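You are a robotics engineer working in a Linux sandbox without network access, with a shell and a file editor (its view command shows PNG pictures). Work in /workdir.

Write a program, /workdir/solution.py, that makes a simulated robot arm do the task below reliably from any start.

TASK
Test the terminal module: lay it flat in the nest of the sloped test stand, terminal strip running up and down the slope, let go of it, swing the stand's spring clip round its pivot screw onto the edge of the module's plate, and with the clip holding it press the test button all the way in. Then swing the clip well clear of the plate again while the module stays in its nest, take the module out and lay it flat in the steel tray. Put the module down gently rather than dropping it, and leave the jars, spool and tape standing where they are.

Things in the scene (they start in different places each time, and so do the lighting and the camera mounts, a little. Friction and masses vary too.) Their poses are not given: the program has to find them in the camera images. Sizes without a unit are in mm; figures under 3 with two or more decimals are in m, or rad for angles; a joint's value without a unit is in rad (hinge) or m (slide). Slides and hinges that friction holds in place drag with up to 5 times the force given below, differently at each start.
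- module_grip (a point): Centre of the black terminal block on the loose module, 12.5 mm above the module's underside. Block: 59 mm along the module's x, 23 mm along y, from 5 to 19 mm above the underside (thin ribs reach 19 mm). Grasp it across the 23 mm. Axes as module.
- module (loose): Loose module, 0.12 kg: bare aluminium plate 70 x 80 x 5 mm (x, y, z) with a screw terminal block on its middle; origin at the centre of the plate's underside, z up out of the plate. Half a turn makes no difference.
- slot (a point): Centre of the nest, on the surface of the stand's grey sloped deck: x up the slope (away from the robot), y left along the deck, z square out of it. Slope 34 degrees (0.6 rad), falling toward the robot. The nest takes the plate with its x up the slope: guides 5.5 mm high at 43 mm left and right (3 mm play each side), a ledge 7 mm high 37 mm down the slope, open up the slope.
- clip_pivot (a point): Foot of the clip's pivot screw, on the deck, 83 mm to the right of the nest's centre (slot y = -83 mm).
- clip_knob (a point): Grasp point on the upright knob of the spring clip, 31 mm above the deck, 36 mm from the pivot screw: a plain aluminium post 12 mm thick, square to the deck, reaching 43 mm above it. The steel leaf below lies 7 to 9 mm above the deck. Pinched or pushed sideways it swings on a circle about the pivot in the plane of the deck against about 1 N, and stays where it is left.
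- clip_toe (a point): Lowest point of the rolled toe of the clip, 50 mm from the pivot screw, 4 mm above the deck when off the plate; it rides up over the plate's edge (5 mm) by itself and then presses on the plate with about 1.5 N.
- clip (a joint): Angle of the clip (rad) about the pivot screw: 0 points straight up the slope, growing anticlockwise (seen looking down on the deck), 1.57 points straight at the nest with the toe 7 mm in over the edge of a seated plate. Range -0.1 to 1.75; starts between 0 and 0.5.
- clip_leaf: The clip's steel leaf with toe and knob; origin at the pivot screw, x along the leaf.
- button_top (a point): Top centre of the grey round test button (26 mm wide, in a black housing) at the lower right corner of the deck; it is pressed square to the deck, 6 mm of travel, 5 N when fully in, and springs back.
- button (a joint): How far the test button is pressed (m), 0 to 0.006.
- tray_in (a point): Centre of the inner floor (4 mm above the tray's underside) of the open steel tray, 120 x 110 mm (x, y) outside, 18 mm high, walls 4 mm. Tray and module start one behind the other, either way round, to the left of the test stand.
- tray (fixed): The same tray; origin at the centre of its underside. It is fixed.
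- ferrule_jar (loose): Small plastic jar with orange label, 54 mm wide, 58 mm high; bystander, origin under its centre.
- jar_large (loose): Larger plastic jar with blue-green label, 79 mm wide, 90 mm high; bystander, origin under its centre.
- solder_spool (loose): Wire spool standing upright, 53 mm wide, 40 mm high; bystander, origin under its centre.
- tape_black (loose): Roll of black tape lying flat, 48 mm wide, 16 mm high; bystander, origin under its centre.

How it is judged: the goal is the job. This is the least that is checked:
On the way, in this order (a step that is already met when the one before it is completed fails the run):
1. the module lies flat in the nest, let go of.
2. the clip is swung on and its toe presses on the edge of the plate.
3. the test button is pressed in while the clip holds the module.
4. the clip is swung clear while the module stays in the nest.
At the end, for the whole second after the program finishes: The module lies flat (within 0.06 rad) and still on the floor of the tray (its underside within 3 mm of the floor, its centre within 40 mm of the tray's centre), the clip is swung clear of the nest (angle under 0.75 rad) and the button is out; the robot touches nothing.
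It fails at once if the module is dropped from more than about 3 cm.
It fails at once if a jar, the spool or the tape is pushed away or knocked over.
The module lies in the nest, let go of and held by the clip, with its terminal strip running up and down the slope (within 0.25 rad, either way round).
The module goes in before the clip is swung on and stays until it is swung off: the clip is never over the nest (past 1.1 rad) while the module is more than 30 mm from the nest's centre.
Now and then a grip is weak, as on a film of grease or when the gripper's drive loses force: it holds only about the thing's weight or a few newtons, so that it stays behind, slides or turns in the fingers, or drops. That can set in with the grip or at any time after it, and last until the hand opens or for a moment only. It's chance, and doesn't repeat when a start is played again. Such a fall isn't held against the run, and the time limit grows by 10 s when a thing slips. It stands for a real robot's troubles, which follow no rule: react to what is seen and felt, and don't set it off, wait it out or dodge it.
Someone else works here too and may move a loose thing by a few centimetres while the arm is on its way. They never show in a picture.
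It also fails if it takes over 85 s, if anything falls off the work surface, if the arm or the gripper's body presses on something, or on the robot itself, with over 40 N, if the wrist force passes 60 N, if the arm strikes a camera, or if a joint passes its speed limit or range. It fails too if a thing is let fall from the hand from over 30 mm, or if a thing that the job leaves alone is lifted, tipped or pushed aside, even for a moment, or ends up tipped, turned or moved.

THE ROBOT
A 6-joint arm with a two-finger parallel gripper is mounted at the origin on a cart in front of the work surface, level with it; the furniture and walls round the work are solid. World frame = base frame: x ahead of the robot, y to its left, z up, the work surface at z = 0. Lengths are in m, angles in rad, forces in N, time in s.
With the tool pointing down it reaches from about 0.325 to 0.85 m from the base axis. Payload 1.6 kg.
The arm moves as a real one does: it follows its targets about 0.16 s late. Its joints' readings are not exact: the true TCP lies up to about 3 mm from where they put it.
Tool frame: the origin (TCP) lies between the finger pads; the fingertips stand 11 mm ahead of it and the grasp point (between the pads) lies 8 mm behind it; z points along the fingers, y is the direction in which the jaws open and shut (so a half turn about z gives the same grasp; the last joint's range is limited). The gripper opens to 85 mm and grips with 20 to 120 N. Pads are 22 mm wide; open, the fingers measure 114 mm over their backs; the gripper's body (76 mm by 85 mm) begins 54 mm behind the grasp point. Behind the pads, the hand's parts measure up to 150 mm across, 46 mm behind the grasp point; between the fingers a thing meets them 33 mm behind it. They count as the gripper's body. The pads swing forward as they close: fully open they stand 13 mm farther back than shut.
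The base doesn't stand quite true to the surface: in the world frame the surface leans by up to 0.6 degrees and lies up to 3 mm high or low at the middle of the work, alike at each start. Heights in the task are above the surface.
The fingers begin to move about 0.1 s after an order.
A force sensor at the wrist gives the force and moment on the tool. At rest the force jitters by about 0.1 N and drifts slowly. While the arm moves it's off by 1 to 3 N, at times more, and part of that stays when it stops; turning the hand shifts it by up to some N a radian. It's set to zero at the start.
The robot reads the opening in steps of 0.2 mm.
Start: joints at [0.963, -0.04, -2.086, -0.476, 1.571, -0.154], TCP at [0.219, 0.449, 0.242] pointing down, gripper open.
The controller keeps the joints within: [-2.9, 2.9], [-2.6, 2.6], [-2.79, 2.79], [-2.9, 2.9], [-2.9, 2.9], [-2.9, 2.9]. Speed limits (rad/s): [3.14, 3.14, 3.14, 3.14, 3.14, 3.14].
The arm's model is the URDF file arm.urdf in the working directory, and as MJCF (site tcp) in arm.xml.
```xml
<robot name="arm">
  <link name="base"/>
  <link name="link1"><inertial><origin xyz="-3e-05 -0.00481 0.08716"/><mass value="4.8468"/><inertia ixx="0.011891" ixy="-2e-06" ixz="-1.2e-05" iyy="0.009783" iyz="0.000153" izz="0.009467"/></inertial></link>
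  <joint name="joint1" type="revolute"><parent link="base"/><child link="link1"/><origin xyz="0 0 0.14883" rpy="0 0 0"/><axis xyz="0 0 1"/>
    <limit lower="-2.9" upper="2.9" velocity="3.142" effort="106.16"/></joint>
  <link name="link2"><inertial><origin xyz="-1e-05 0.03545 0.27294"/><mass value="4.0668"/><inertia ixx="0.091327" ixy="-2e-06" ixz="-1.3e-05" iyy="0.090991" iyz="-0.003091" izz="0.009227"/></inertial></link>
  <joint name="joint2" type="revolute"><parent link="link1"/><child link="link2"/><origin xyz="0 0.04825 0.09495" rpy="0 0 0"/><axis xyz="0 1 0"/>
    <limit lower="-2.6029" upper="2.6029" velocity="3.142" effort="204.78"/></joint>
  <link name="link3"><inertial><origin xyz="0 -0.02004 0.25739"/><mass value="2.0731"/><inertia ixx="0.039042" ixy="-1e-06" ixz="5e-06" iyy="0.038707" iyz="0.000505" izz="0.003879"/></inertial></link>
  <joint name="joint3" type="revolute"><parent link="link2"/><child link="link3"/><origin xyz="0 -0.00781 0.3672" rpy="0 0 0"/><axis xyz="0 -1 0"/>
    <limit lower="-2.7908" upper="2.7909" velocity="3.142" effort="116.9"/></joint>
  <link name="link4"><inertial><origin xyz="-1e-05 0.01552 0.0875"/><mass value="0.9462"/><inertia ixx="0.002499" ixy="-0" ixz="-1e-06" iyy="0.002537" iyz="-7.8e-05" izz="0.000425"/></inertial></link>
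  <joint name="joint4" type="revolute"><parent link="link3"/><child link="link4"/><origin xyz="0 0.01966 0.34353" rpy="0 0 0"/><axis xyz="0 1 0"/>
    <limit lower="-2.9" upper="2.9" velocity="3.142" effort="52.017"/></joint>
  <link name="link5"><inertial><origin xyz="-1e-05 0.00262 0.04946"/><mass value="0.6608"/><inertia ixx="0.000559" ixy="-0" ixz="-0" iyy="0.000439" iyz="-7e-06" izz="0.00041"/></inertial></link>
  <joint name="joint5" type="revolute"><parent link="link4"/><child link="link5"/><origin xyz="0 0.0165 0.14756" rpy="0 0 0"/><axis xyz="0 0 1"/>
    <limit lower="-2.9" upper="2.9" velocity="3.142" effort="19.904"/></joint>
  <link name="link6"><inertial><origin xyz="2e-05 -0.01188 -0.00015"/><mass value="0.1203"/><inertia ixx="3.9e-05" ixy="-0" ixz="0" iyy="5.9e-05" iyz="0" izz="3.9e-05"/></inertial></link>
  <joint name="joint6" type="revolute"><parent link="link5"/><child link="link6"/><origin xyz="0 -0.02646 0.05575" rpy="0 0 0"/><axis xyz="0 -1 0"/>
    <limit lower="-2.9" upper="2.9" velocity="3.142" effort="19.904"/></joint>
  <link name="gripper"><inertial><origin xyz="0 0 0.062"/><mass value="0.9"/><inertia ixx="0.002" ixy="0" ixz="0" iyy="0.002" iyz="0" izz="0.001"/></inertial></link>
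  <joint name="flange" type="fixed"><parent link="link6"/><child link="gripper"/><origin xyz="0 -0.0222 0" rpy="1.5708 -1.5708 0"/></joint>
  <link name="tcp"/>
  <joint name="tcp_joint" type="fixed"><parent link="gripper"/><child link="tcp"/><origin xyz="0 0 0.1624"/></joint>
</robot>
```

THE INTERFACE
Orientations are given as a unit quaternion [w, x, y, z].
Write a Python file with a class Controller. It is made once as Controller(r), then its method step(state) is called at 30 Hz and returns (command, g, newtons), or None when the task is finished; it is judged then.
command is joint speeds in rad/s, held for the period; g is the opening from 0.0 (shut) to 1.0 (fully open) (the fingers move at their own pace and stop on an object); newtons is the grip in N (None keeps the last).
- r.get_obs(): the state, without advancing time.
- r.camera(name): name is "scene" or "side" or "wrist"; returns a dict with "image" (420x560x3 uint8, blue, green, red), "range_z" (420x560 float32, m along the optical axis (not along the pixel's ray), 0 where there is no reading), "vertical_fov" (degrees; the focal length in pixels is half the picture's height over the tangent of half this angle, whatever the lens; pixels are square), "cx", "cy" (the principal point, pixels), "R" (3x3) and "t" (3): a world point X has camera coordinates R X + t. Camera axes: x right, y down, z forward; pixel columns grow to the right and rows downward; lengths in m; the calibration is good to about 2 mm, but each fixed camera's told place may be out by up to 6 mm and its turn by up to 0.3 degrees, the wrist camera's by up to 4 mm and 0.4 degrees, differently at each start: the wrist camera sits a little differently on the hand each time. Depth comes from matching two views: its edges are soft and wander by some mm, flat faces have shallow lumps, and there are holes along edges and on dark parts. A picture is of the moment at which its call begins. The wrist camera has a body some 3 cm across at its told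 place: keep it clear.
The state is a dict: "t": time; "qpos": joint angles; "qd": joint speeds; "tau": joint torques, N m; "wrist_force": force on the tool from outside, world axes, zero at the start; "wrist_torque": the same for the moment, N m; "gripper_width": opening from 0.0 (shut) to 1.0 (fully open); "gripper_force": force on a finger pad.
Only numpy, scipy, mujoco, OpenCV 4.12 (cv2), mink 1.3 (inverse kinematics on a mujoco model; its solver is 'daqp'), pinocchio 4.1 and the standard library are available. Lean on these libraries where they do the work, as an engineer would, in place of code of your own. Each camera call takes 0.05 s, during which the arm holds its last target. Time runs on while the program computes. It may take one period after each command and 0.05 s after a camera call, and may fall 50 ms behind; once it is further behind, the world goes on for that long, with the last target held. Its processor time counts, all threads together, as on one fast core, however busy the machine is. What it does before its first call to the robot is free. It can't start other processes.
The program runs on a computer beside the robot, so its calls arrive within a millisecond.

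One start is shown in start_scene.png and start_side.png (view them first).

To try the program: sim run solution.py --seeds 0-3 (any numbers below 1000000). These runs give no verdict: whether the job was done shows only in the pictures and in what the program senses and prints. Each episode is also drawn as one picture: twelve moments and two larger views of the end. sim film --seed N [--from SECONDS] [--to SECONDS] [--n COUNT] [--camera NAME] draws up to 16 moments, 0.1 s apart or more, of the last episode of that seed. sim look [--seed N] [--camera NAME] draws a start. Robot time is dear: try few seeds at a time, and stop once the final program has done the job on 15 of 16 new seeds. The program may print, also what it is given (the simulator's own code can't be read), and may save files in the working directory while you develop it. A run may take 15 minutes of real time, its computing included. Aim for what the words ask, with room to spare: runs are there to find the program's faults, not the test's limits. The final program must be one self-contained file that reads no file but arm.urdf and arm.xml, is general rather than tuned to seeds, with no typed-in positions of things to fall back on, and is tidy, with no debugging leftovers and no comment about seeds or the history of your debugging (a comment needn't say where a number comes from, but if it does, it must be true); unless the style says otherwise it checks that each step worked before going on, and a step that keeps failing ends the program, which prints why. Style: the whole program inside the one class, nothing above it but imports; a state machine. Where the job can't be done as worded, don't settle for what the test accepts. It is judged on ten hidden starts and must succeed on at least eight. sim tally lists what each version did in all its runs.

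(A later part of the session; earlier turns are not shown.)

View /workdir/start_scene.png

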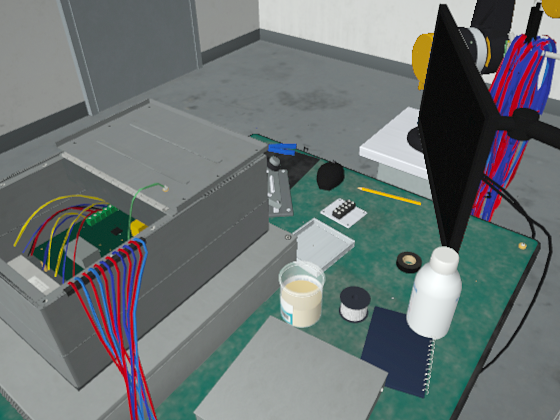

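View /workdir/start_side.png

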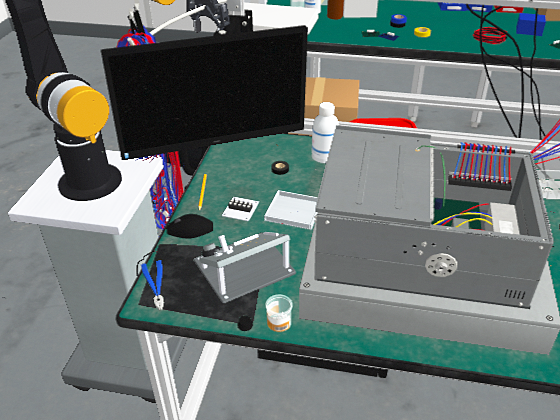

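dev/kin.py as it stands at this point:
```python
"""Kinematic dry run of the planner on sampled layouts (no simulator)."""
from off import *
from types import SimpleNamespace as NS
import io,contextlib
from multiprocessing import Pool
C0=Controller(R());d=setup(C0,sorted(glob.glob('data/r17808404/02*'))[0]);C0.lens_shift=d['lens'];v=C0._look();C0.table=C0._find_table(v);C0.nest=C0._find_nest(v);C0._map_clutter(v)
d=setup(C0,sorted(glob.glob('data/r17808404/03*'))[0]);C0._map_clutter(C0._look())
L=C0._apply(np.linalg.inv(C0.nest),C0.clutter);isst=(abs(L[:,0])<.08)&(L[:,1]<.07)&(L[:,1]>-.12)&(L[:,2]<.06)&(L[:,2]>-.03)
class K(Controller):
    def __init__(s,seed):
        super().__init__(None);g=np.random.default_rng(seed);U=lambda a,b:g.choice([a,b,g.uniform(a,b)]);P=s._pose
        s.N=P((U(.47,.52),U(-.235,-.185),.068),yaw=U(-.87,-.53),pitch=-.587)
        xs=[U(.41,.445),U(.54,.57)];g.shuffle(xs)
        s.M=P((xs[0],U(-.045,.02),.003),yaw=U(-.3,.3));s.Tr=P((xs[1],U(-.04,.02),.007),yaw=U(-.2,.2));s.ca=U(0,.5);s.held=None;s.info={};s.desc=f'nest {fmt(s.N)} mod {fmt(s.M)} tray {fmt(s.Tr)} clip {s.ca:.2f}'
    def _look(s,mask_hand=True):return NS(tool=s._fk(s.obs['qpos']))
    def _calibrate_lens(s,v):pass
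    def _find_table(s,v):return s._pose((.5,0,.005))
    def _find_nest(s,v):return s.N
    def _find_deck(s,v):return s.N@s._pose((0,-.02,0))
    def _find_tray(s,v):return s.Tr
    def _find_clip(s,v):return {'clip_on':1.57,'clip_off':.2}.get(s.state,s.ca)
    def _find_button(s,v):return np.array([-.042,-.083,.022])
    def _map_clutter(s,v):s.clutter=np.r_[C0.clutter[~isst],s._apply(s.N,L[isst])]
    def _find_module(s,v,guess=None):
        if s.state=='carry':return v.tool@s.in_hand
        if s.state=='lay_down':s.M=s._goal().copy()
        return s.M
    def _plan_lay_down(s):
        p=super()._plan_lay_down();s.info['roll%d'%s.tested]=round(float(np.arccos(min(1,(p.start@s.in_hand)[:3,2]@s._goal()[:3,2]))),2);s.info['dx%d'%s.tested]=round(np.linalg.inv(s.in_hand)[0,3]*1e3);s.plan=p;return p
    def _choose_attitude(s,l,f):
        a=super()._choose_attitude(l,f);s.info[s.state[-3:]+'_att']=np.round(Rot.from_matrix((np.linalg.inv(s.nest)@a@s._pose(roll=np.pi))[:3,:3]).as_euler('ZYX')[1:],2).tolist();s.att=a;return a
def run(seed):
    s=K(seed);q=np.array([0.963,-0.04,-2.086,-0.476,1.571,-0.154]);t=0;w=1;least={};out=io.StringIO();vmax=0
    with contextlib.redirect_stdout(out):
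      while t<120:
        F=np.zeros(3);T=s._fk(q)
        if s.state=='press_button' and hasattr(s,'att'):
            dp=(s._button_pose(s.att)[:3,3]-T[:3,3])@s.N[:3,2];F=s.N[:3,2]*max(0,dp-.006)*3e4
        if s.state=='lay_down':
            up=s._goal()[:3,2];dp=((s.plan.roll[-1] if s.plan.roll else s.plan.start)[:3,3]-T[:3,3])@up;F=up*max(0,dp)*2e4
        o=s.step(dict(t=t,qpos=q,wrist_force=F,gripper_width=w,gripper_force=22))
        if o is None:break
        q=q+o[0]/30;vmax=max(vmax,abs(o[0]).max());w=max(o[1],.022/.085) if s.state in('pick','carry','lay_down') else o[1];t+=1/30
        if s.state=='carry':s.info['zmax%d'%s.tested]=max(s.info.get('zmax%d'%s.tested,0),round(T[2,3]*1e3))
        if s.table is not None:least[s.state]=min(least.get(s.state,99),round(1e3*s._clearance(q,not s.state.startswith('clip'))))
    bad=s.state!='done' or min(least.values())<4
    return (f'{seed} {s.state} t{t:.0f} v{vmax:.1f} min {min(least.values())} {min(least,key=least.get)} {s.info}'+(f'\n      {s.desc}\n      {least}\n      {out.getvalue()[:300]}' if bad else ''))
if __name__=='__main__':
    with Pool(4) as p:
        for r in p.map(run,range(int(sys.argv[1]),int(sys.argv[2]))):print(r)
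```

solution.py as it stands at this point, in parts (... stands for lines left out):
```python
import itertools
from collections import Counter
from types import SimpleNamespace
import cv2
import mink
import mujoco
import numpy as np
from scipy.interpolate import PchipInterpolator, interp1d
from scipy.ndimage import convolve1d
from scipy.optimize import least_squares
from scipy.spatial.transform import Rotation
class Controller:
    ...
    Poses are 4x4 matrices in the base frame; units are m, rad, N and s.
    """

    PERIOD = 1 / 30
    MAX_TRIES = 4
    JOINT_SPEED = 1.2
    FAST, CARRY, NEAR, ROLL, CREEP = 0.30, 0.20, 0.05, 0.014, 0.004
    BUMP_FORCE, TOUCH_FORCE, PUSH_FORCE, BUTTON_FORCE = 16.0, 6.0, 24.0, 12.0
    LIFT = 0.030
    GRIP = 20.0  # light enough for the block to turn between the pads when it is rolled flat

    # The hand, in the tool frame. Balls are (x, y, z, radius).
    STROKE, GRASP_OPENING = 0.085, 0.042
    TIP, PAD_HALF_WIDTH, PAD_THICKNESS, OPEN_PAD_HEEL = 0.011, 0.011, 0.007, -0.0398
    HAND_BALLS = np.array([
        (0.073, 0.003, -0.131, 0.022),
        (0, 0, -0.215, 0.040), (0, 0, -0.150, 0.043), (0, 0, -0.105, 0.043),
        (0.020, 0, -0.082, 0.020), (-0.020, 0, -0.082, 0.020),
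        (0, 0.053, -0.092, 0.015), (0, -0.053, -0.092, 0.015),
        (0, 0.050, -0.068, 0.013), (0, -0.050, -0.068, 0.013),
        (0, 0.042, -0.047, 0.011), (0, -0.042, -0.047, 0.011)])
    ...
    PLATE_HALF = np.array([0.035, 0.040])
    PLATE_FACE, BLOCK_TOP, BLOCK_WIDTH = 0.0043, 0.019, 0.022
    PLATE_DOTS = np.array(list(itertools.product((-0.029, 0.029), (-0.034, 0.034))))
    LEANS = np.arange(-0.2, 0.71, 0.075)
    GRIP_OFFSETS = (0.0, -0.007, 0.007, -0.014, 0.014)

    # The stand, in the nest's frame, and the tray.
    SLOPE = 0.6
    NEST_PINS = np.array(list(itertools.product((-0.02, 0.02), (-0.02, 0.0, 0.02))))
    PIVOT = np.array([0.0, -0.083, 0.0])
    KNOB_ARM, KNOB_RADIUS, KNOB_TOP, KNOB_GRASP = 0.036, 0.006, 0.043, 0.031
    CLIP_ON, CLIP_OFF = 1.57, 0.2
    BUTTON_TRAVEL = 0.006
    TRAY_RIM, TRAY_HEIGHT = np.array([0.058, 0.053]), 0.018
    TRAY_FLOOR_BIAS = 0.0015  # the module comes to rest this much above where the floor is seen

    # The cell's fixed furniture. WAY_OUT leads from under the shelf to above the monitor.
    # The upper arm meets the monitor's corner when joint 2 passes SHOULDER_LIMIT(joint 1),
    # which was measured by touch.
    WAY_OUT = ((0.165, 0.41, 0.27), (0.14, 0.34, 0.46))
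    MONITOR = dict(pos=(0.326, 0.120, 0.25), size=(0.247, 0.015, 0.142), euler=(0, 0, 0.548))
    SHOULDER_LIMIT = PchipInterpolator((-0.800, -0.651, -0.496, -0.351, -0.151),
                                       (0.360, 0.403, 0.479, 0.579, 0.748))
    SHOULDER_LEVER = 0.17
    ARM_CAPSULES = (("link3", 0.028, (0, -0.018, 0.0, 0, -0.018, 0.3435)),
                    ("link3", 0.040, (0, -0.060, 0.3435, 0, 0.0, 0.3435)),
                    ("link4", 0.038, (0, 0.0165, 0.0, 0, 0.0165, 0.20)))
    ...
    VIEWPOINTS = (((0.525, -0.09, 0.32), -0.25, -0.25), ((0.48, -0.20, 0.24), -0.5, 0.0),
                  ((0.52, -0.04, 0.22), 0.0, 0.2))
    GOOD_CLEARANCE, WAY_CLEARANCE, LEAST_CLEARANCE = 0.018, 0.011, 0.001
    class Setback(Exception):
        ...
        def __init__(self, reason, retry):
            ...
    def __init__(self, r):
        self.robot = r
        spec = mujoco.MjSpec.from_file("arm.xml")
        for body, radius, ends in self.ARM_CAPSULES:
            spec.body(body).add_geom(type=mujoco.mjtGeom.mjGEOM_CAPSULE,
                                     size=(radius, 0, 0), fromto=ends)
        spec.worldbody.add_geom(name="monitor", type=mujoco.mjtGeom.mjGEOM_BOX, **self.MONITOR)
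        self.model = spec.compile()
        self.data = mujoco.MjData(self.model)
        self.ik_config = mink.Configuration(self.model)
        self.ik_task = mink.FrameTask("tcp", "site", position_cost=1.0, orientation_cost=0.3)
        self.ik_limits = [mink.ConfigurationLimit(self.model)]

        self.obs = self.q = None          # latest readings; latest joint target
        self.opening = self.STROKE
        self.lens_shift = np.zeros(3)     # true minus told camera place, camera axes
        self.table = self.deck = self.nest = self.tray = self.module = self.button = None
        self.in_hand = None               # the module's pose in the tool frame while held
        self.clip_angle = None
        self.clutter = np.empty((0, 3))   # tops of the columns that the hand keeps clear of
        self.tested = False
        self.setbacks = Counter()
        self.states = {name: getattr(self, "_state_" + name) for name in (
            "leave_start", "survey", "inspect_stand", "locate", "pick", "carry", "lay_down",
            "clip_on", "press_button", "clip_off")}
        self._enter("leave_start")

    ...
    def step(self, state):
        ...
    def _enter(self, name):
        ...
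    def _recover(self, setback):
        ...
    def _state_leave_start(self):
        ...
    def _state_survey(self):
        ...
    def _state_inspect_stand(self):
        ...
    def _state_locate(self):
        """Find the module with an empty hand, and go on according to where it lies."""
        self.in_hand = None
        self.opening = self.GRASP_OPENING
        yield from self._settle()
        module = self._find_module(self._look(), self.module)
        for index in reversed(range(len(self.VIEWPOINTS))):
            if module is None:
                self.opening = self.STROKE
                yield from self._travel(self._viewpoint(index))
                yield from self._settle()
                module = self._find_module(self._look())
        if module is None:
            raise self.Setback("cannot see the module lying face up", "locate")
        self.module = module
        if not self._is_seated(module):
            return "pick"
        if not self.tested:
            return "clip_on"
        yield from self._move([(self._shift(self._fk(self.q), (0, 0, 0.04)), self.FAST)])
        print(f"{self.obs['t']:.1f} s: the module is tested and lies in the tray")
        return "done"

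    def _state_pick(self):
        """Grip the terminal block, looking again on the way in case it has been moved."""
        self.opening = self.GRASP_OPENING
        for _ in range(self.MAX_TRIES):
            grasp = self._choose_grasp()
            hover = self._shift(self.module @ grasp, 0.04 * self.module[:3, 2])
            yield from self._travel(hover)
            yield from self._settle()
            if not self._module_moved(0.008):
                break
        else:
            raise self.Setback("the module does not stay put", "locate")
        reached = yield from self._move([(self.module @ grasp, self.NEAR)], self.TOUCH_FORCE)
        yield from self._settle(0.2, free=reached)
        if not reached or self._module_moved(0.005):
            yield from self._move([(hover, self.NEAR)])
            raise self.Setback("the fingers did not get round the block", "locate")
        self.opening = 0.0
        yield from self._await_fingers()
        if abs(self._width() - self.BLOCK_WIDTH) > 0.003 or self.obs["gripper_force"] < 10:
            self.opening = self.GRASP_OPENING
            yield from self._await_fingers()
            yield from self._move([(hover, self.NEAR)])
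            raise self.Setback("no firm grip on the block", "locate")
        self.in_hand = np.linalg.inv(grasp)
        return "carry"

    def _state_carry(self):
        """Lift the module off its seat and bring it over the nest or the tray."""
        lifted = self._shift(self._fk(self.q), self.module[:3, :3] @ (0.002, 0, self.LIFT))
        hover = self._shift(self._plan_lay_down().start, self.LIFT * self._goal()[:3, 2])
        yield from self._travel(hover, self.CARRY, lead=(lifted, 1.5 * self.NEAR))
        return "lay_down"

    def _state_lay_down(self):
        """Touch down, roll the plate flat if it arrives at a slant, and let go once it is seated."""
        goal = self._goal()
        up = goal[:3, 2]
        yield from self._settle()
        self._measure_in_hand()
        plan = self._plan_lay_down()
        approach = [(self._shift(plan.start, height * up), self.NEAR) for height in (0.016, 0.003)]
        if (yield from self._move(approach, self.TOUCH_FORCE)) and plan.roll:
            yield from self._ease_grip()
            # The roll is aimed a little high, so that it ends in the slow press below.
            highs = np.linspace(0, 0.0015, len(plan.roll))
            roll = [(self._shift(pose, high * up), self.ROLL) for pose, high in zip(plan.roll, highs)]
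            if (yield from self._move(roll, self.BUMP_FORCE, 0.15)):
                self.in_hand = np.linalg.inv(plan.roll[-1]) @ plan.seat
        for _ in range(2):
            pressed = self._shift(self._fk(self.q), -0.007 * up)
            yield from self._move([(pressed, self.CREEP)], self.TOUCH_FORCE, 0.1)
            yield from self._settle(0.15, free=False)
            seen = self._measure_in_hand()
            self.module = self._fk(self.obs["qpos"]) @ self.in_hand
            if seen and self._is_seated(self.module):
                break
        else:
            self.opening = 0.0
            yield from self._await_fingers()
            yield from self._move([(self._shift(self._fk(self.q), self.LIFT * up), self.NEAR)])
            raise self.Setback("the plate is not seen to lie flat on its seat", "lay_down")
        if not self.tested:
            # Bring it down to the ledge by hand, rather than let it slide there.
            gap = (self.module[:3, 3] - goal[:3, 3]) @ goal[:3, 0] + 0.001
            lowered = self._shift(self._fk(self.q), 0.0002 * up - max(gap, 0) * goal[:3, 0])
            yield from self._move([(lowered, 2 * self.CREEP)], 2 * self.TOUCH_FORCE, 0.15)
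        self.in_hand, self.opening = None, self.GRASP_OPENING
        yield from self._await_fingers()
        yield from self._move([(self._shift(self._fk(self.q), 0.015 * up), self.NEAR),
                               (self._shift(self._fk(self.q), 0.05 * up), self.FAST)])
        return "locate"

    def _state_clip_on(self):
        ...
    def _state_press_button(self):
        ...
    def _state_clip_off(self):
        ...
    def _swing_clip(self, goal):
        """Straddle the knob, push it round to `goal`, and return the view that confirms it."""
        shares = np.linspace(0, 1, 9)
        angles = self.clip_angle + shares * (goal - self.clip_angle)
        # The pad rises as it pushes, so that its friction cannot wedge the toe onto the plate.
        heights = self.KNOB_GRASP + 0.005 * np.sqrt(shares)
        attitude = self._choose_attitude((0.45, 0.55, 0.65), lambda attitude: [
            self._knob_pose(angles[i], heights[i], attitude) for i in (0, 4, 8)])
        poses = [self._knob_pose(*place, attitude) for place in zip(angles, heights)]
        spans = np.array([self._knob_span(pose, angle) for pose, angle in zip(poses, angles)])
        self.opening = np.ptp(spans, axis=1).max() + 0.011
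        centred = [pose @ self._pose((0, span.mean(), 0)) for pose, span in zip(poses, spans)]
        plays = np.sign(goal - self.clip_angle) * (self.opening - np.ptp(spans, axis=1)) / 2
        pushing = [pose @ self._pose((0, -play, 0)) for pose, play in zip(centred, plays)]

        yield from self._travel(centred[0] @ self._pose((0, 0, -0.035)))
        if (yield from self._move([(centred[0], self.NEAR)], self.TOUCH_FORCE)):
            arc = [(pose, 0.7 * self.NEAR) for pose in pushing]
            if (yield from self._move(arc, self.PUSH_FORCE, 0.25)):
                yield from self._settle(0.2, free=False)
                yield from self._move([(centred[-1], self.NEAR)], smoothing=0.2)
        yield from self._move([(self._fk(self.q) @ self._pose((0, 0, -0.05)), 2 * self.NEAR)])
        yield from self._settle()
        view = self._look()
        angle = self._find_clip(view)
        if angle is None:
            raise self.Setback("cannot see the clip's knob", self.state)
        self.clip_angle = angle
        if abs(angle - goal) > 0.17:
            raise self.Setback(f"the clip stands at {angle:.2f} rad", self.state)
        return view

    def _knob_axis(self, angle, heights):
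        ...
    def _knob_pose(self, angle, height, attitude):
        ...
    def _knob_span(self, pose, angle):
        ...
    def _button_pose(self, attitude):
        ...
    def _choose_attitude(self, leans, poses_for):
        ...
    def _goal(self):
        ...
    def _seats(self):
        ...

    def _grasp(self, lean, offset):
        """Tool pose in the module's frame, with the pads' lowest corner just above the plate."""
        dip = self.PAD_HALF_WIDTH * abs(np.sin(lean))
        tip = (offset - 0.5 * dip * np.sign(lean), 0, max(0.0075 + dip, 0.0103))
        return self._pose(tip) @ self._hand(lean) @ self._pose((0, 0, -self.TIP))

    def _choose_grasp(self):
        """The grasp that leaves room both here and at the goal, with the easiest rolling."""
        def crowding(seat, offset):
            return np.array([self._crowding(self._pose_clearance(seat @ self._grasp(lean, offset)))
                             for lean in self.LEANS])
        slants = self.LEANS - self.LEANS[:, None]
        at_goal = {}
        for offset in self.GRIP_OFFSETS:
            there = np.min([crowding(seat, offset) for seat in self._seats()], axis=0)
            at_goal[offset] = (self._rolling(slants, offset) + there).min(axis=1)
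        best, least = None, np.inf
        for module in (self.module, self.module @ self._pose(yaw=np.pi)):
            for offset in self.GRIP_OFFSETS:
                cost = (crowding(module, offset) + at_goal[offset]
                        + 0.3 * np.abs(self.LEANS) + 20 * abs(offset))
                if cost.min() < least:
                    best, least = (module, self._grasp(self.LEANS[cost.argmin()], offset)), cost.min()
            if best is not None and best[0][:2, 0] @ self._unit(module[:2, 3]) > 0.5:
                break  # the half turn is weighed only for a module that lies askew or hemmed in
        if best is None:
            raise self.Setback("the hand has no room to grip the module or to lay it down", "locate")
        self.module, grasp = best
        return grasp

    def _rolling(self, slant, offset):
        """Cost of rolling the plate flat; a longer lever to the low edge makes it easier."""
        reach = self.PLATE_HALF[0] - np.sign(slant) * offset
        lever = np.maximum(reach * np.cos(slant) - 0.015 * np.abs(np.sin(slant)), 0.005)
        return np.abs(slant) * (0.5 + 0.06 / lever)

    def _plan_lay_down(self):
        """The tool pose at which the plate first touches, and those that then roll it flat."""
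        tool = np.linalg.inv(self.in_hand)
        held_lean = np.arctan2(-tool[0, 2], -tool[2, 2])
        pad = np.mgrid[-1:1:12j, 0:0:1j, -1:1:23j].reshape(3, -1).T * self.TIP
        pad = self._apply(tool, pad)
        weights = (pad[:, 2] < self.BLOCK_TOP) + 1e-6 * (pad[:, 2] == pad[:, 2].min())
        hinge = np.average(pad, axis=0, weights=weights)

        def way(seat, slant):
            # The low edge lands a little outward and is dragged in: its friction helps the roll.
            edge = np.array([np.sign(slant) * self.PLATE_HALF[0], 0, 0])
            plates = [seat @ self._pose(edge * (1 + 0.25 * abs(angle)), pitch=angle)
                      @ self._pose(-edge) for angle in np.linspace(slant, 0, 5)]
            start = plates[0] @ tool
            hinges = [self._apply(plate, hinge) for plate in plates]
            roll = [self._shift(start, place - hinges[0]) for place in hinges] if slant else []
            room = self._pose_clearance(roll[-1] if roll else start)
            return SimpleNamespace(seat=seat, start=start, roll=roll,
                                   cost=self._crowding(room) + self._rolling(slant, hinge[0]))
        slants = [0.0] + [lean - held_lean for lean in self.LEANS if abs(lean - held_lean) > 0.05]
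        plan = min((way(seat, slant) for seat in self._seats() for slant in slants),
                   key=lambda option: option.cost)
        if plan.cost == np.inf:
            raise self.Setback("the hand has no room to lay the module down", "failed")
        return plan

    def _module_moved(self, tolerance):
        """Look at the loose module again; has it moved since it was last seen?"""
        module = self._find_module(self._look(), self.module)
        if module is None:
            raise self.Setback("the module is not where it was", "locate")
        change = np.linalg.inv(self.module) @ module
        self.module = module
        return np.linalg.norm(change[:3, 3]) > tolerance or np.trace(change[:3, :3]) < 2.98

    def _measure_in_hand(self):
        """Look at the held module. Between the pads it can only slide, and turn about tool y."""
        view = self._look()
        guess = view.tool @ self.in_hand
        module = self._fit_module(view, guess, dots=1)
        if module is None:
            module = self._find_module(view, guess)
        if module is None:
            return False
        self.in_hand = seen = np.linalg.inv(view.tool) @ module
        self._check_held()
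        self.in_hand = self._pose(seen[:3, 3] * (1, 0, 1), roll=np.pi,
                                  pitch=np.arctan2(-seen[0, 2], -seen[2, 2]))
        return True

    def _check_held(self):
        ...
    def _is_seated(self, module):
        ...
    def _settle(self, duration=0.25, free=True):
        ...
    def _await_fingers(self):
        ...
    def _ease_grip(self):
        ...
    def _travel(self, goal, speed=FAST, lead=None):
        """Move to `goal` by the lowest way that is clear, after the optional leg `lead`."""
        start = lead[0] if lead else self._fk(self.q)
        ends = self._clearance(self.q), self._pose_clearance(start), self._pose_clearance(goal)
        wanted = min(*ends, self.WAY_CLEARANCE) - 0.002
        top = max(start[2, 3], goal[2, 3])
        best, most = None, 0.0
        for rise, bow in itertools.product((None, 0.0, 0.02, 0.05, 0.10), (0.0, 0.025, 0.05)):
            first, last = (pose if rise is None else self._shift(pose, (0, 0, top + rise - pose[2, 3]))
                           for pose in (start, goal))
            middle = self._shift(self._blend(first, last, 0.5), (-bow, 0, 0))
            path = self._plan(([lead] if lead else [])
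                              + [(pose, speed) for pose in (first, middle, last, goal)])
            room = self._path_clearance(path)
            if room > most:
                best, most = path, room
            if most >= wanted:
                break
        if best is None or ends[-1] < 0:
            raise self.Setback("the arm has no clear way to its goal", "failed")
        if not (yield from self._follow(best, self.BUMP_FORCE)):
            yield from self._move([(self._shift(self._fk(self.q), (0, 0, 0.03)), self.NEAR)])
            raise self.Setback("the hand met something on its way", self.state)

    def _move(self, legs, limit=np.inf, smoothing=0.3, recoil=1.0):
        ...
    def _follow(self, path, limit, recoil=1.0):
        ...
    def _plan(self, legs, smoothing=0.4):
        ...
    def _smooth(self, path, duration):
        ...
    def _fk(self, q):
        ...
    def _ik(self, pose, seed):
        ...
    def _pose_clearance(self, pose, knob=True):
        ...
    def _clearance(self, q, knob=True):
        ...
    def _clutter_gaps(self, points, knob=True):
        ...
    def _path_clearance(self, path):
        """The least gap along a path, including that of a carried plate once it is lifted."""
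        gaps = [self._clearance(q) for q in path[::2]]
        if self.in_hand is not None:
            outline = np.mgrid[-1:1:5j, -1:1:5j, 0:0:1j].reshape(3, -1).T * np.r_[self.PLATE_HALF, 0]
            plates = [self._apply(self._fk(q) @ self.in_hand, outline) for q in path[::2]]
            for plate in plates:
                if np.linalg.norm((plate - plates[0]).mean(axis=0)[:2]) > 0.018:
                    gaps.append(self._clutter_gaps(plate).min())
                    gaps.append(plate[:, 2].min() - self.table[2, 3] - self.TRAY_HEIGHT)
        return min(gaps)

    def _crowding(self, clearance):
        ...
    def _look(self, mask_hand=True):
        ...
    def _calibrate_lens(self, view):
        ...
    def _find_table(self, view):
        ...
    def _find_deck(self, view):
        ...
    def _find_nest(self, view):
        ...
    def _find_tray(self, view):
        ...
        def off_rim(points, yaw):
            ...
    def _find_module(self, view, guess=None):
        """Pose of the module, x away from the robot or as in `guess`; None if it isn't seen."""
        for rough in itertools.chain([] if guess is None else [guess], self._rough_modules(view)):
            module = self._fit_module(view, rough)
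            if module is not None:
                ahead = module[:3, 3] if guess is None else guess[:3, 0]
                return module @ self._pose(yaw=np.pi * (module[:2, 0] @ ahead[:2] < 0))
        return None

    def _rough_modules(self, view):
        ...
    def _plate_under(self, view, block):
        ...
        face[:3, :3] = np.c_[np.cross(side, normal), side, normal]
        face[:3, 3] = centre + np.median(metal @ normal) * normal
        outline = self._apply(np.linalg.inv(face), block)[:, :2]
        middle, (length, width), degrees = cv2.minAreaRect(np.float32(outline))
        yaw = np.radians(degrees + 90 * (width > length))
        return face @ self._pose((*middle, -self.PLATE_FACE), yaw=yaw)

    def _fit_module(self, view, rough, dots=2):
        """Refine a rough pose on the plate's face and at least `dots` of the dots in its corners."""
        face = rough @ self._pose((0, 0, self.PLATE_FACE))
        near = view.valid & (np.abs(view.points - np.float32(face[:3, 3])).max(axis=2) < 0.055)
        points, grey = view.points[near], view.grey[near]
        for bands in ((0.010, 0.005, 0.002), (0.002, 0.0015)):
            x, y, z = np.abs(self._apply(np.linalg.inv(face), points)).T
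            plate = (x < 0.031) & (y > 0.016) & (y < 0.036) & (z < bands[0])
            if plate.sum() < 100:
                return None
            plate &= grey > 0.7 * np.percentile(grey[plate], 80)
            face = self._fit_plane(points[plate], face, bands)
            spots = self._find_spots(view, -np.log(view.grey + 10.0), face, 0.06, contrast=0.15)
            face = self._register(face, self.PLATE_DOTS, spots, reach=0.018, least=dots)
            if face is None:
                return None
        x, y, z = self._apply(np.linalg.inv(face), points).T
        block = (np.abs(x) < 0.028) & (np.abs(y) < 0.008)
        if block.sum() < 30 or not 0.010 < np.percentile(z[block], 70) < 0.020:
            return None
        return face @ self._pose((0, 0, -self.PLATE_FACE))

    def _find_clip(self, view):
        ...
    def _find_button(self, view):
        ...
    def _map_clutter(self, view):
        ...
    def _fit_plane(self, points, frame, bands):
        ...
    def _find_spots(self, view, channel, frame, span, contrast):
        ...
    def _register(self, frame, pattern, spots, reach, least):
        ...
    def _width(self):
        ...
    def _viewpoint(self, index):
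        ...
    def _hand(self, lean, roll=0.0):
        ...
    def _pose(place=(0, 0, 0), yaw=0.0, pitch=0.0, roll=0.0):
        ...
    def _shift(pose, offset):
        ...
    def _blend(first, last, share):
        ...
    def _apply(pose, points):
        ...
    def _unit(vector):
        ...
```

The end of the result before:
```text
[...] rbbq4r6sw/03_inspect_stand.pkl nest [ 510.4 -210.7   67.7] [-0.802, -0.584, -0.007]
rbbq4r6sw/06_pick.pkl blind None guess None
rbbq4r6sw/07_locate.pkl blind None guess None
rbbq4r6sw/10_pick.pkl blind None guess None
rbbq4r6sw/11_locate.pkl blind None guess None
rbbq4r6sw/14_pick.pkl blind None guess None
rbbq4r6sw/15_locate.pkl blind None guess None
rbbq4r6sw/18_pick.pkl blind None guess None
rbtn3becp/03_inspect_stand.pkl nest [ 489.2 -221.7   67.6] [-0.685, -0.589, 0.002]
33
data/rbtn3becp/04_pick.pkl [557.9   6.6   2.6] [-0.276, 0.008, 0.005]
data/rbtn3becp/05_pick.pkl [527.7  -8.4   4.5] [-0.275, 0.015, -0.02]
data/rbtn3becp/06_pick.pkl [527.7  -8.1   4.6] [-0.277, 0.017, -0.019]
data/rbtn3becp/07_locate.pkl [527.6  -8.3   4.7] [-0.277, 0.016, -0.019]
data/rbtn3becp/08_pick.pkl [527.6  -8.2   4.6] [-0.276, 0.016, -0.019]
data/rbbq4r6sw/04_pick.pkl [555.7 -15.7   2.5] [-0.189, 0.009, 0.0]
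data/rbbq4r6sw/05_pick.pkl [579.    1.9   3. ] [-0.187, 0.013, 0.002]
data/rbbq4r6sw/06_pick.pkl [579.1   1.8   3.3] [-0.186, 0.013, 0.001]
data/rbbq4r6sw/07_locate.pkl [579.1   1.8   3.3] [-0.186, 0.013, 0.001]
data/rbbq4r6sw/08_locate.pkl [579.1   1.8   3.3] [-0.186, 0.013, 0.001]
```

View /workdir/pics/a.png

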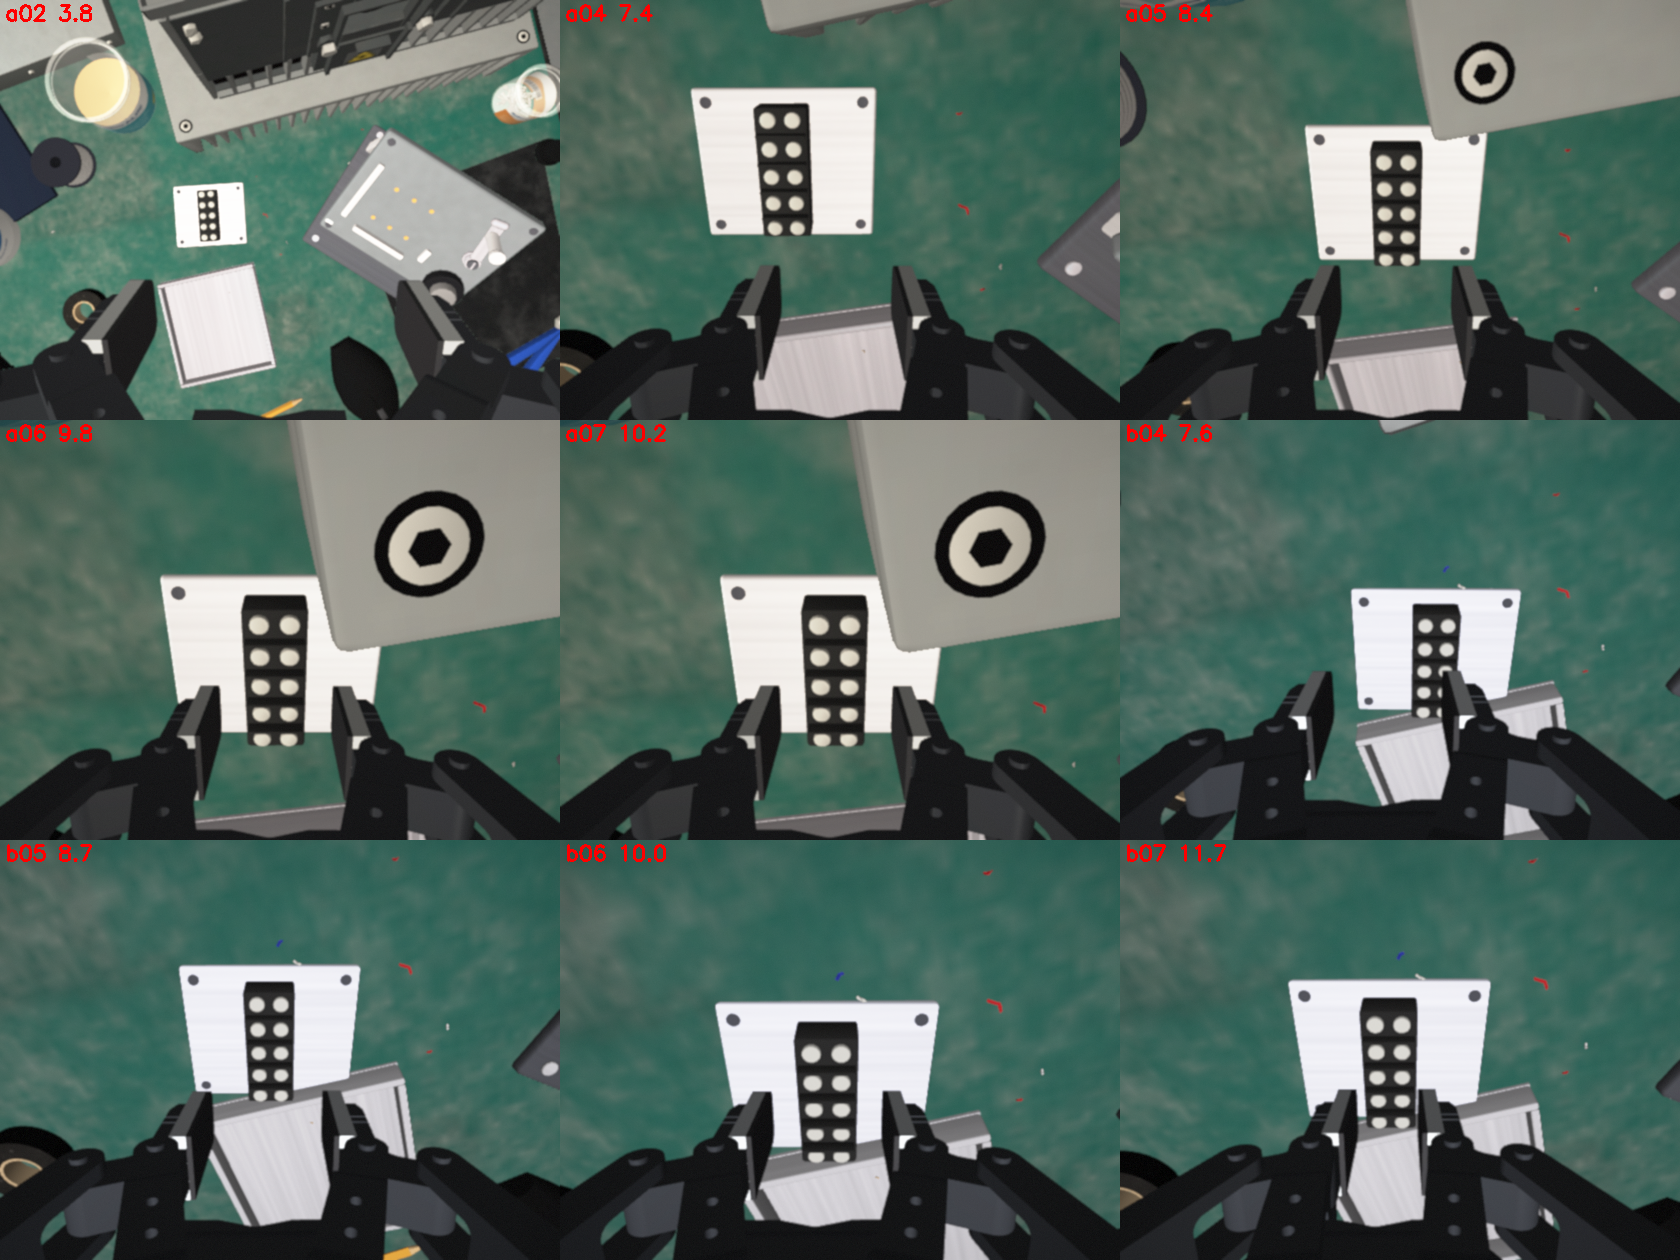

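```bash
cd /workdir; python - <<'E'
import re,numpy as np
from scipy.spatial.transform import Rotation as Rot
S=Rot.from_euler('ZY',[-.639,-.589]).as_matrix();c=np.array([490,-232.9,67.7])
np.set_printoptions(precision=1,suppress=True)
rows=[l for l in open('data/ryzl9nul3/log.txt') if 31<float(l.split()[0])<33.9]
F0=None
for l in rows[::3]:
    v=[np.array(x.split(),float) for x in re.findall(r'\[(.*?)\]',l)]
    if F0 is None:F0=v[2]
    print(l.split()[0],(v[0]-c)@S,(v[1]-c)@S,(v[2]-F0)@S,l.split(' w ')[1][:12])
E
```

```text
31.03 [  6.8 -47.2  38.8] [  5.6 -47.   36.8] [0. 0. 0.] 31.7 g 0.0 t
31.13 [  6.  -47.1  37.5] [  5.9 -47.1  36.6] [-0.5 -0.3  0.5] 31.7 g 0.0 t
31.23 [  5.9 -47.1  37. ] [  7.7 -47.3  35.5] [-0.2 -0.4  0.5] 31.7 g 0.0 t
31.33 [  5.4 -47.1  36.3] [ 10.7 -47.9  34.5] [-0.6 -0.   0.4] 31.7 g 0.0 t
31.43 [  7.9 -47.2  35.5] [ 13.8 -48.7  34.7] [-0.5 -0.1  0.3] 31.7 g 0.0 t
31.53 [ 10.1 -47.8  34.9] [ 17.  -50.   35.2] [-4.4  0.2  2.5] 31.7 g 2.2 t
31.63 [ 11.4 -48.8  34.6] [ 20.1 -51.6  35.7] [-7.6  0.8  5.3] 31.7 g 4.2 t
31.73 [ 13.7 -50.1  34.4] [ 23.  -53.5  36. ] [-8.3 -1.2 11.1] 31.7 g 5.7 t
31.83 [ 16.2 -51.6  34.5] [ 25.7 -55.6  36.3] [-8.8  0.5 13. ] 31.7 g 6.6 t
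31.93 [ 18.9 -53.4  34.9] [ 28.2 -58.   36.7] [-11.   -0.8  14.3] 31.7 g 6.7 t
32.03 [ 21.5 -55.4  35.2] [ 30.5 -60.6  37.1] [-10.8   0.   15.7] 31.7 g 6.8 t
32.13 [ 24.  -57.6  35.6] [ 32.6 -63.3  37.5] [-10.1   2.5  15.7] 31.7 g 6.5 t
32.23 [ 26.5 -59.6  35.8] [ 34.4 -66.2  37.9] [-7.6  0.2  8.3] 31.7 g 4.2 t
32.33 [ 28.8 -62.   36.1] [ 36.  -69.3  38.4] [-5.2  2.7  3.7] 31.7 g 2.5 t
32.43 [ 31.3 -64.9  36.5] [ 37.3 -72.5  38.7] [-4.5  3.5  2.2] 31.7 g 2.3 t
32.53 [ 33.  -67.8  37. ] [ 38.4 -75.8  39.2] [-4.5  4.2  4.1] 31.7 g 2.4 t
32.63 [ 34.5 -70.9  37.5] [ 39.1 -79.2  39.7] [-3.8  3.2  3.8] 31.7 g 2.5 t
32.73 [ 35.6 -74.2  38. ] [ 39.5 -82.5  40.1] [-4.3  3.5  5.2] 31.7 g 2.5 t
32.83 [ 36.6 -77.3  38.6] [ 39.8 -84.5  40.4] [-3.6  5.2  5.4] 31.7 g 2.5 t
32.93 [ 37.2 -80.1  39. ] [ 39.7 -85.   40.4] [-2.5  5.7  4.5] 31.7 g 2.5 t
33.03 [ 37.5 -81.7  39.3] [ 39.7 -85.   40.4] [-3.   4.6  4.4] 31.7 g 2.4 t
33.13 [ 37.6 -82.2  39.4] [ 39.7 -85.   40.4] [-3.   4.8  5. ] 31.7 g 2.3 t
33.23 [ 37.6 -82.4  39.4] [ 39.7 -84.6  40.5] [-3.   4.9  5. ] 31.7 g 2.3 t
33.33 [ 37.6 -82.4  39.3] [ 39.3 -81.8  40.7] [-2.9  4.8  4.9] 31.7 g 2.3 t
33.43 [ 37.6 -82.1  39.5] [ 38.7 -77.6  41.2] [-3.2  2.3  1.9] 31.7 g 1.0 t
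33.53 [ 38.  -80.7  40. ] [ 38.4 -75.8  41.3] [-1.2  1.1  0.2] 31.7 g 0.0 t
33.63 [ 38.6 -78.5  40.7] [ 38.5 -75.7  41.3] [-0.4  1.1  1.3] 31.7 g 0.0 t
33.73 [ 39.  -76.2  41.2] [ 39.7 -75.8  43.3] [-1.2  1.2  0.8] 31.7 g 0.0 t
33.83 [ 39.5 -75.8  42.1] [ 43.8 -75.8  49.7] [-0.8  0.8  0.8] 31.7 g 0.0 t
```

```bash
cd /workdir; python - <<'E'
s=open('solution.py').read()
def rep(a,b):
    global s
    assert s.count(a)==1,(s.count(a),a)
    s=s.replace(a,b)
def between(a,b,new):
    global s
    i=s.index(a);j=s.index(b,i);s=s[:i]+new+s[j:]
rep("16.0, 6.0, 24.0, 12.0","16.0, 6.0, 28.0, 12.0")
rep("""        shares = np.linspace(0, 1, 9)
        angles = self.clip_angle + shares * (goal - self.clip_angle)
""","""        shares, sense = np.linspace(0, 1, 9), np.sign(goal - self.clip_angle)
        angles = self.clip_angle + shares * (goal + sense * self.CLIP_LAG - self.clip_angle)
""")
rep("plays = np.sign(goal - self.clip_angle) * (self","plays = sense * (self")
rep("    CLIP_ON, CLIP_OFF = 1.57, 0.2\n","    CLIP_ON, CLIP_OFF = 1.57, 0.2\n    CLIP_LAG = 0.05  # the clip trails the hand by the fingers' give\n")
rep("""        self.in_hand = None
        self.opening = self.GRASP_OPENING
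        yield from self._settle()
        module""","""        self.opening = self.GRASP_OPENING
        if self.in_hand is not None:  # it has just slipped, and may lie right under the fingers
            self.in_hand = None
            yield from self._await_fingers()
            yield from self._move([(self._shift(self._fk(self.q), (0, 0, 0.04)), 2 * self.NEAR)],
                                  self.BUMP_FORCE)
        yield from self._settle()
        module""")
between("    def _state_pick","    def _state_lay_down",'''    def _state_pick(self):
        """Grip the terminal block, looking again on the way in case it has been moved."""
        self.opening = self.GRASP_OPENING
        for _ in range(self.MAX_TRIES):
            approach, grasp = self._choose_grasp()
            hover = self._shift(self.module @ approach, 0.04 * self.module[:3, 2])
            yield from self._travel(hover)
            yield from self._settle()
            moved = self._track_module()
            if moved == np.inf:
                raise self.Setback("the module is not where it was", "locate")
            if moved < 0.008:
                break
        else:
            raise self.Setback("the module does not stay put", "locate")
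        reached = yield from self._move([(self.module @ approach, self.NEAR)], self.TOUCH_FORCE)
        yield from self._settle(0.2, free=reached)
        if reached and self._track_module() < 0.005:
            self.opening = 0.0
            yield from self._await_fingers()
            if abs(self._width() - self.BLOCK_WIDTH) < 0.003 and self.obs["gripper_force"] > self.GRIP / 2:
                self.in_hand = np.linalg.inv(grasp)
                return "carry"
            self.opening = self.GRASP_OPENING
            yield from self._await_fingers()
        yield from self._move([(hover, self.NEAR)], self.BUMP_FORCE)
        raise self.Setback("no firm grip on the block", "locate")

    def _state_carry(self):
        """Lift the module off its seat and bring it over the nest or the tray."""
        slide = self._way_off_tray_wall()
        if slide.any():
            yield from self._move([(self._shift(self._fk(self.q), slide), 2 * self.ROLL)],
                                  self.PUSH_FORCE)
        lifted = self._shift(self._fk(self.q), self.module[:3, :3] @ (0.002, 0, self.LIFT))
        hover = self._shift(self._plan_lay_down().start, self.LIFT * self._goal()[:3, 2])
        yield from self._travel(hover, self.CARRY, lead=(lifted, 1.5 * self.NEAR))
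        return "lay_down"

''')
between("    def _choose_grasp","    def _rolling",'''    def _choose_grasp(self):
        """The grasp that leaves room both here and at the goal, with the easiest rolling.

        Returns two tool poses in the module's frame: before the jaws shut, and after. They differ
        when the hand comes in turned, by half a turn or by a little that the jaws take out.
        """
        def crowding(seat, offset):
            return np.array([self._crowding(self._pose_clearance(seat @ self._grasp(lean, offset)))
                             for lean in self.LEANS])
        slants = self.LEANS - self.LEANS[:, None]
        at_goal = {}
        for offset in self.GRIP_OFFSETS:
            there = np.min([crowding(seat, offset) for seat in self._seats()], axis=0)
            at_goal[offset] = (self._rolling(slants, offset) + there).min(axis=1)
        best, least = None, np.inf
        for flip, twist in itertools.product((0, np.pi), (0, 0.25, -0.25)):
            for offset in self.GRIP_OFFSETS:
                turned = (self._pose(yaw=flip) @ self._pose((offset, 0, 0), yaw=twist)
                          @ self._pose((-offset, 0, 0)))
                here = crowding(self.module @ turned, offset)
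                cost = here + at_goal[offset] + 0.3 * np.abs(self.LEANS) + 20 * abs(offset) + 6 * abs(twist)
                if cost.min() < least:
                    grasp = self._grasp(self.LEANS[cost.argmin()], offset)
                    best, least, cramped = (turned @ grasp, grasp), cost.min(), here[cost.argmin()] > 3
            if best is not None and not cramped:
                break
        if best is None:
            raise self.Setback("the hand has no room to grip the module or to lay it down", "locate")
        return best

    def _way_off_tray_wall(self):
        """The slide that frees a held plate lying against the tray's outside; zero if it is free."""
        tray_to_module = np.linalg.inv(self.tray) @ self._fk(self.q) @ self.in_hand
        outline = self._apply(tray_to_module, self._plate_outline())
        beyond = np.abs(outline[:, :2]) - self.TRAY_RIM
        axis = np.argmax(np.abs(tray_to_module[:2, 3]) - self.TRAY_RIM)
        outside = abs(tray_to_module[axis, 3]) > self.TRAY_RIM[axis]
        gap = beyond.max(axis=1).min() - 0.002
        if not outside or gap > 0.003 or outline[:, 2].max() > 0.005:
            return np.zeros(3)
        return (0.007 - gap) * np.sign(tray_to_module[axis, 3]) * self.tray[:3, axis]

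    def _plate_outline(self):
        return np.mgrid[-1:1:9j, -1:1:9j, 0:0:1j].reshape(3, -1).T * np.r_[self.PLATE_HALF, 0]

''')
rep("""            outline = np.mgrid[-1:1:5j, -1:1:5j, 0:0:1j].reshape(3, -1).T * np.r_[self.PLATE_HALF, 0]
            plates = [self._apply(self._fk(q) @ self.in_hand, outline) for q in path[::2]]
""","""            outline = self._plate_outline()
            plates = [self._apply(self._fk(q) @ self.in_hand, outline) for q in path[::2]]
""")
rep("        return np.mgrid[-1:1:9j, -1:1:9j, 0:0:1j].reshape(3, -1).T * np.r_[self.PLATE_HALF, 0]\n",
"        grid = np.mgrid[-1:1:7j, -1:1:7j, 0:0:1j].reshape(3, -1).T\n        return grid[np.abs(grid).max(axis=1) == 1] * np.r_[self.PLATE_HALF, 0]\n")
between("    def _module_moved","    def _measure_in_hand",'''    def _track_module(self):
        """Look at the loose module again; how far its block's ends have moved, inf if unseen."""
        module = self._find_module(self._look(), self.module)
        if module is None:
            return np.inf
        ends = np.array([(-0.03, 0, 0), (0.03, 0, 0)])
        moved = np.linalg.norm(self._apply(module, ends) - self._apply(self.module, ends), axis=1)
        self.module = module
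        return moved.max()

''')
rep("""        guess = view.tool @ self.in_hand
        module = self._fit_module(view, guess, dots=1)
        if module is None:
            module = self._find_module(view, guess)
""","""        module = self._find_module(view, view.tool @ self.in_hand)
""")
rep("""        for rough in itertools.chain([] if guess is None else [guess], self._rough_modules(view)):
            module = self._fit_module(view, rough)
""","""        for rough in itertools.chain([] if guess is None else [guess], self._rough_modules(view)):
            module = self._fit_module(view, rough, dots=1 if rough is guess else 2)
""")
rep("def _fit_module(self, view, rough, dots=2):","def _fit_module(self, view, rough, dots):")
rep("""            yield from self._move([(self._shift(self._fk(self.q), (0, 0, 0.03)), self.NEAR)])
            raise self.Setback("the hand met something on its way", self.state)
""","""            reached = np.abs(best - self.q).max(axis=1).argmin()
            back = np.r_[[self.q], best[:reached][::-1][:12]]
            yield from self._follow(self._smooth(back, 0.3), np.inf)
            raise self.Setback("the hand met something on its way", self.state)
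""")
open('solution.py','w').write(s)
k=open('dev/kin.py').read()
k=k.replace(";s.Tr=P(",";\n        if seed>=1000:\n            a=g.uniform(-2,1);s.M=P((g.uniform(.54,.565)+.033*np.cos(a),g.uniform(-.045,.02)+.033*np.sin(a),.003),yaw=g.uniform(-.35,.35));xs[1]=.425;s.M[0,3]=min(s.M[0,3],.588);s.N=P((g.uniform(.475,.52),g.uniform(-.24,-.19),.068),yaw=g.uniform(-.87,-.53),pitch=-.587)\n        s.Tr=P(")
k=k.replace("    def _plan_lay_down(s):","    def _choose_grasp(s):\n        a,b=super()._choose_grasp();s.info['tw%d'%s.tested]=round(float(Rot.from_matrix((a@np.linalg.inv(b))[:3,:3]).as_euler('ZYX')[0]),2);return a,b\n    def _plan_lay_down(s):")
open('dev/kin.py','w').write(k)
E
OMP_NUM_THREADS=1 python dev/kin.py 1000 1036 | sed "s/'_on_att.*//" | cut -c1-200
```

```text
1000 done t38 v1.2 min 11 clip_on {'tw0': 0.0, 'roll0': 0.45, 'dx0': -13, 'zmax0': 130, 
1001 done t38 v1.2 min 8 pick {'tw0': 0.0, 'roll0': 0.45, 'dx0': -13, 'zmax0': 130, 
1002 done t39 v1.2 min 10 press_button {'tw0': 0.0, 'roll0': 0.53, 'dx0': -13, 'zmax0': 185, 
1003 done t38 v1.2 min 13 clip_off {'tw0': -0.0, 'roll0': 0.53, 'dx0': -13, 'zmax0': 134, 
1004 done t37 v1.2 min 11 clip_on {'tw0': -0.0, 'roll0': 0.53, 'dx0': -13, 'zmax0': 134, 
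1005 done t37 v1.2 min 13 pick {'tw0': -0.0, 'roll0': 0.6, 'dx0': -14, 'zmax0': 139, 
1006 done t38 v1.2 min 13 press_button {'tw0': 0.0, 'roll0': 0.38, 'dx0': -13, 'zmax0': 126, 
1007 done t37 v1.2 min 12 pick {'tw0': -0.0, 'roll0': 0.6, 'dx0': -14, 'zmax0': 139, 
1008 done t37 v1.2 min 9 pick {'tw0': 0.0, 'roll0': 0.45, 'dx0': -13, 'zmax0': 130, 
1009 done t37 v1.2 min 16 pick {'tw0': -0.0, 'roll0': 0.6, 'dx0': -14, 'zmax0': 139, 
1010 done t38 v1.2 min 14 pick {'tw0': 0.0, 'roll0': 0.37, 'dx0': -13, 'zmax0': 126, 
1011 done t37 v1.2 min 8 pick {'tw0': -0.0, 'roll0': 0.68, 'dx0': -14, 'zmax0': 143, 
1012 done t37 v1.2 min 9 pick {'tw0': 0.0, 'roll0': 0.37, 'dx0': -6, 'zmax0': 127, 
1013 done t38 v1.2 min 9 carry {'tw0': 0.0, 'roll0': 0.37, 'dx0': -6, 'zmax0': 178, 
1014 done t38 v1.2 min 10 pick {'tw0': -0.0, 'roll0': 0.6, 'dx0': -14, 'zmax0': 139, 
1015 done t39 v1.2 min 11 pick {'tw0': 0.0, 'roll0': 0.37, 'dx0': -13, 'zmax0': 226, 
1016 done t37 v1.2 min 10 clip_on {'tw0': 0.0, 'roll0': 0.37, 'dx0': -13, 'zmax0': 126, 
1017 done t38 v1.2 min 10 pick {'tw0': -0.0, 'roll0': 0.52, 'dx0': -13, 'zmax0': 134, 
1018 done t39 v1.2 min 10 pick {'tw0': 0.0, 'roll0': 0.45, 'dx0': -13, 'zmax0': 180, 
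1019 done t37 v1.2 min 5 carry {'tw0': -0.0, 'roll0': 0.53, 'dx0': -14, 'zmax0': 135, 
1020 done t37 v1.2 min 9 pick {'tw0': 0.0, 'roll0': 0.37, 'dx0': -13, 'zmax0': 126, 
1021 done t38 v1.2 min 12 pick {'tw0': 0.0, 'roll0': 0.3, 'dx0': 1, 'zmax0': 126, 
1022 done t39 v1.2 min 12 pick {'tw0': 0.0, 'roll0': 0.37, 'dx0': -13, 'zmax0': 226, 
1023 done t37 v1.2 min 10 pick {'tw0': -0.0, 'roll0': 0.52, 'dx0': -13, 'zmax0': 134, 
1024 done t38 v1.2 min 9 carry {'tw0': 0.25, 'roll0': 0.6, 'dx0': -14, 'zmax0': 159, 
1025 done t38 v1.2 min 10 press_button {'tw0': 0.0, 'roll0': 0.45, 'dx0': -13, 'zmax0': 130, 
1026 done t40 v1.2 min 9 pick {'tw0': 3.14, 'roll0': 0.6, 'dx0': 7, 'zmax0': 138, 
1027 done t38 v1.2 min 9 carry {'tw0': 0.0, 'roll0': 0.45, 'dx0': -13, 'zmax0': 130, 
1028 done t37 v1.2 min 16 carry {'tw0': -0.0, 'roll0': 0.52, 'dx0': -14, 'zmax0': 135, 
1029 done t39 v1.2 min 11 pick {'tw0': 0.0, 'roll0': 0.3, 'dx0': 1, 'zmax0': 226, 
1030 done t37 v1.2 min 8 pick {'tw0': -0.0, 'roll0': 0.53, 'dx0': -13, 'zmax0': 134, 
1031 done t37 v1.2 min 15 press_button {'tw0': -0.0, 'roll0': 0.45, 'dx0': -13, 'zmax0': 130, 
1032 done t38 v1.2 min 7 pick {'tw0': 0.0, 'roll0': 0.37, 'dx0': -13, 'zmax0': 126, 
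1033 done t38 v1.2 min 5 clip_on {'tw0': -0.0, 'roll0': 0.68, 'dx0': -14, 'zmax0': 143, 
1034 done t38 v1.2 min 10 pick {'tw0': 0.0, 'roll0': 0.22, 'dx0': -5, 'zmax0': 121, 
1035 done t38 v1.2 min 10 pick {'tw0': -0.0, 'roll0': 0.68, 'dx0': -14, 'zmax0': 143,
```

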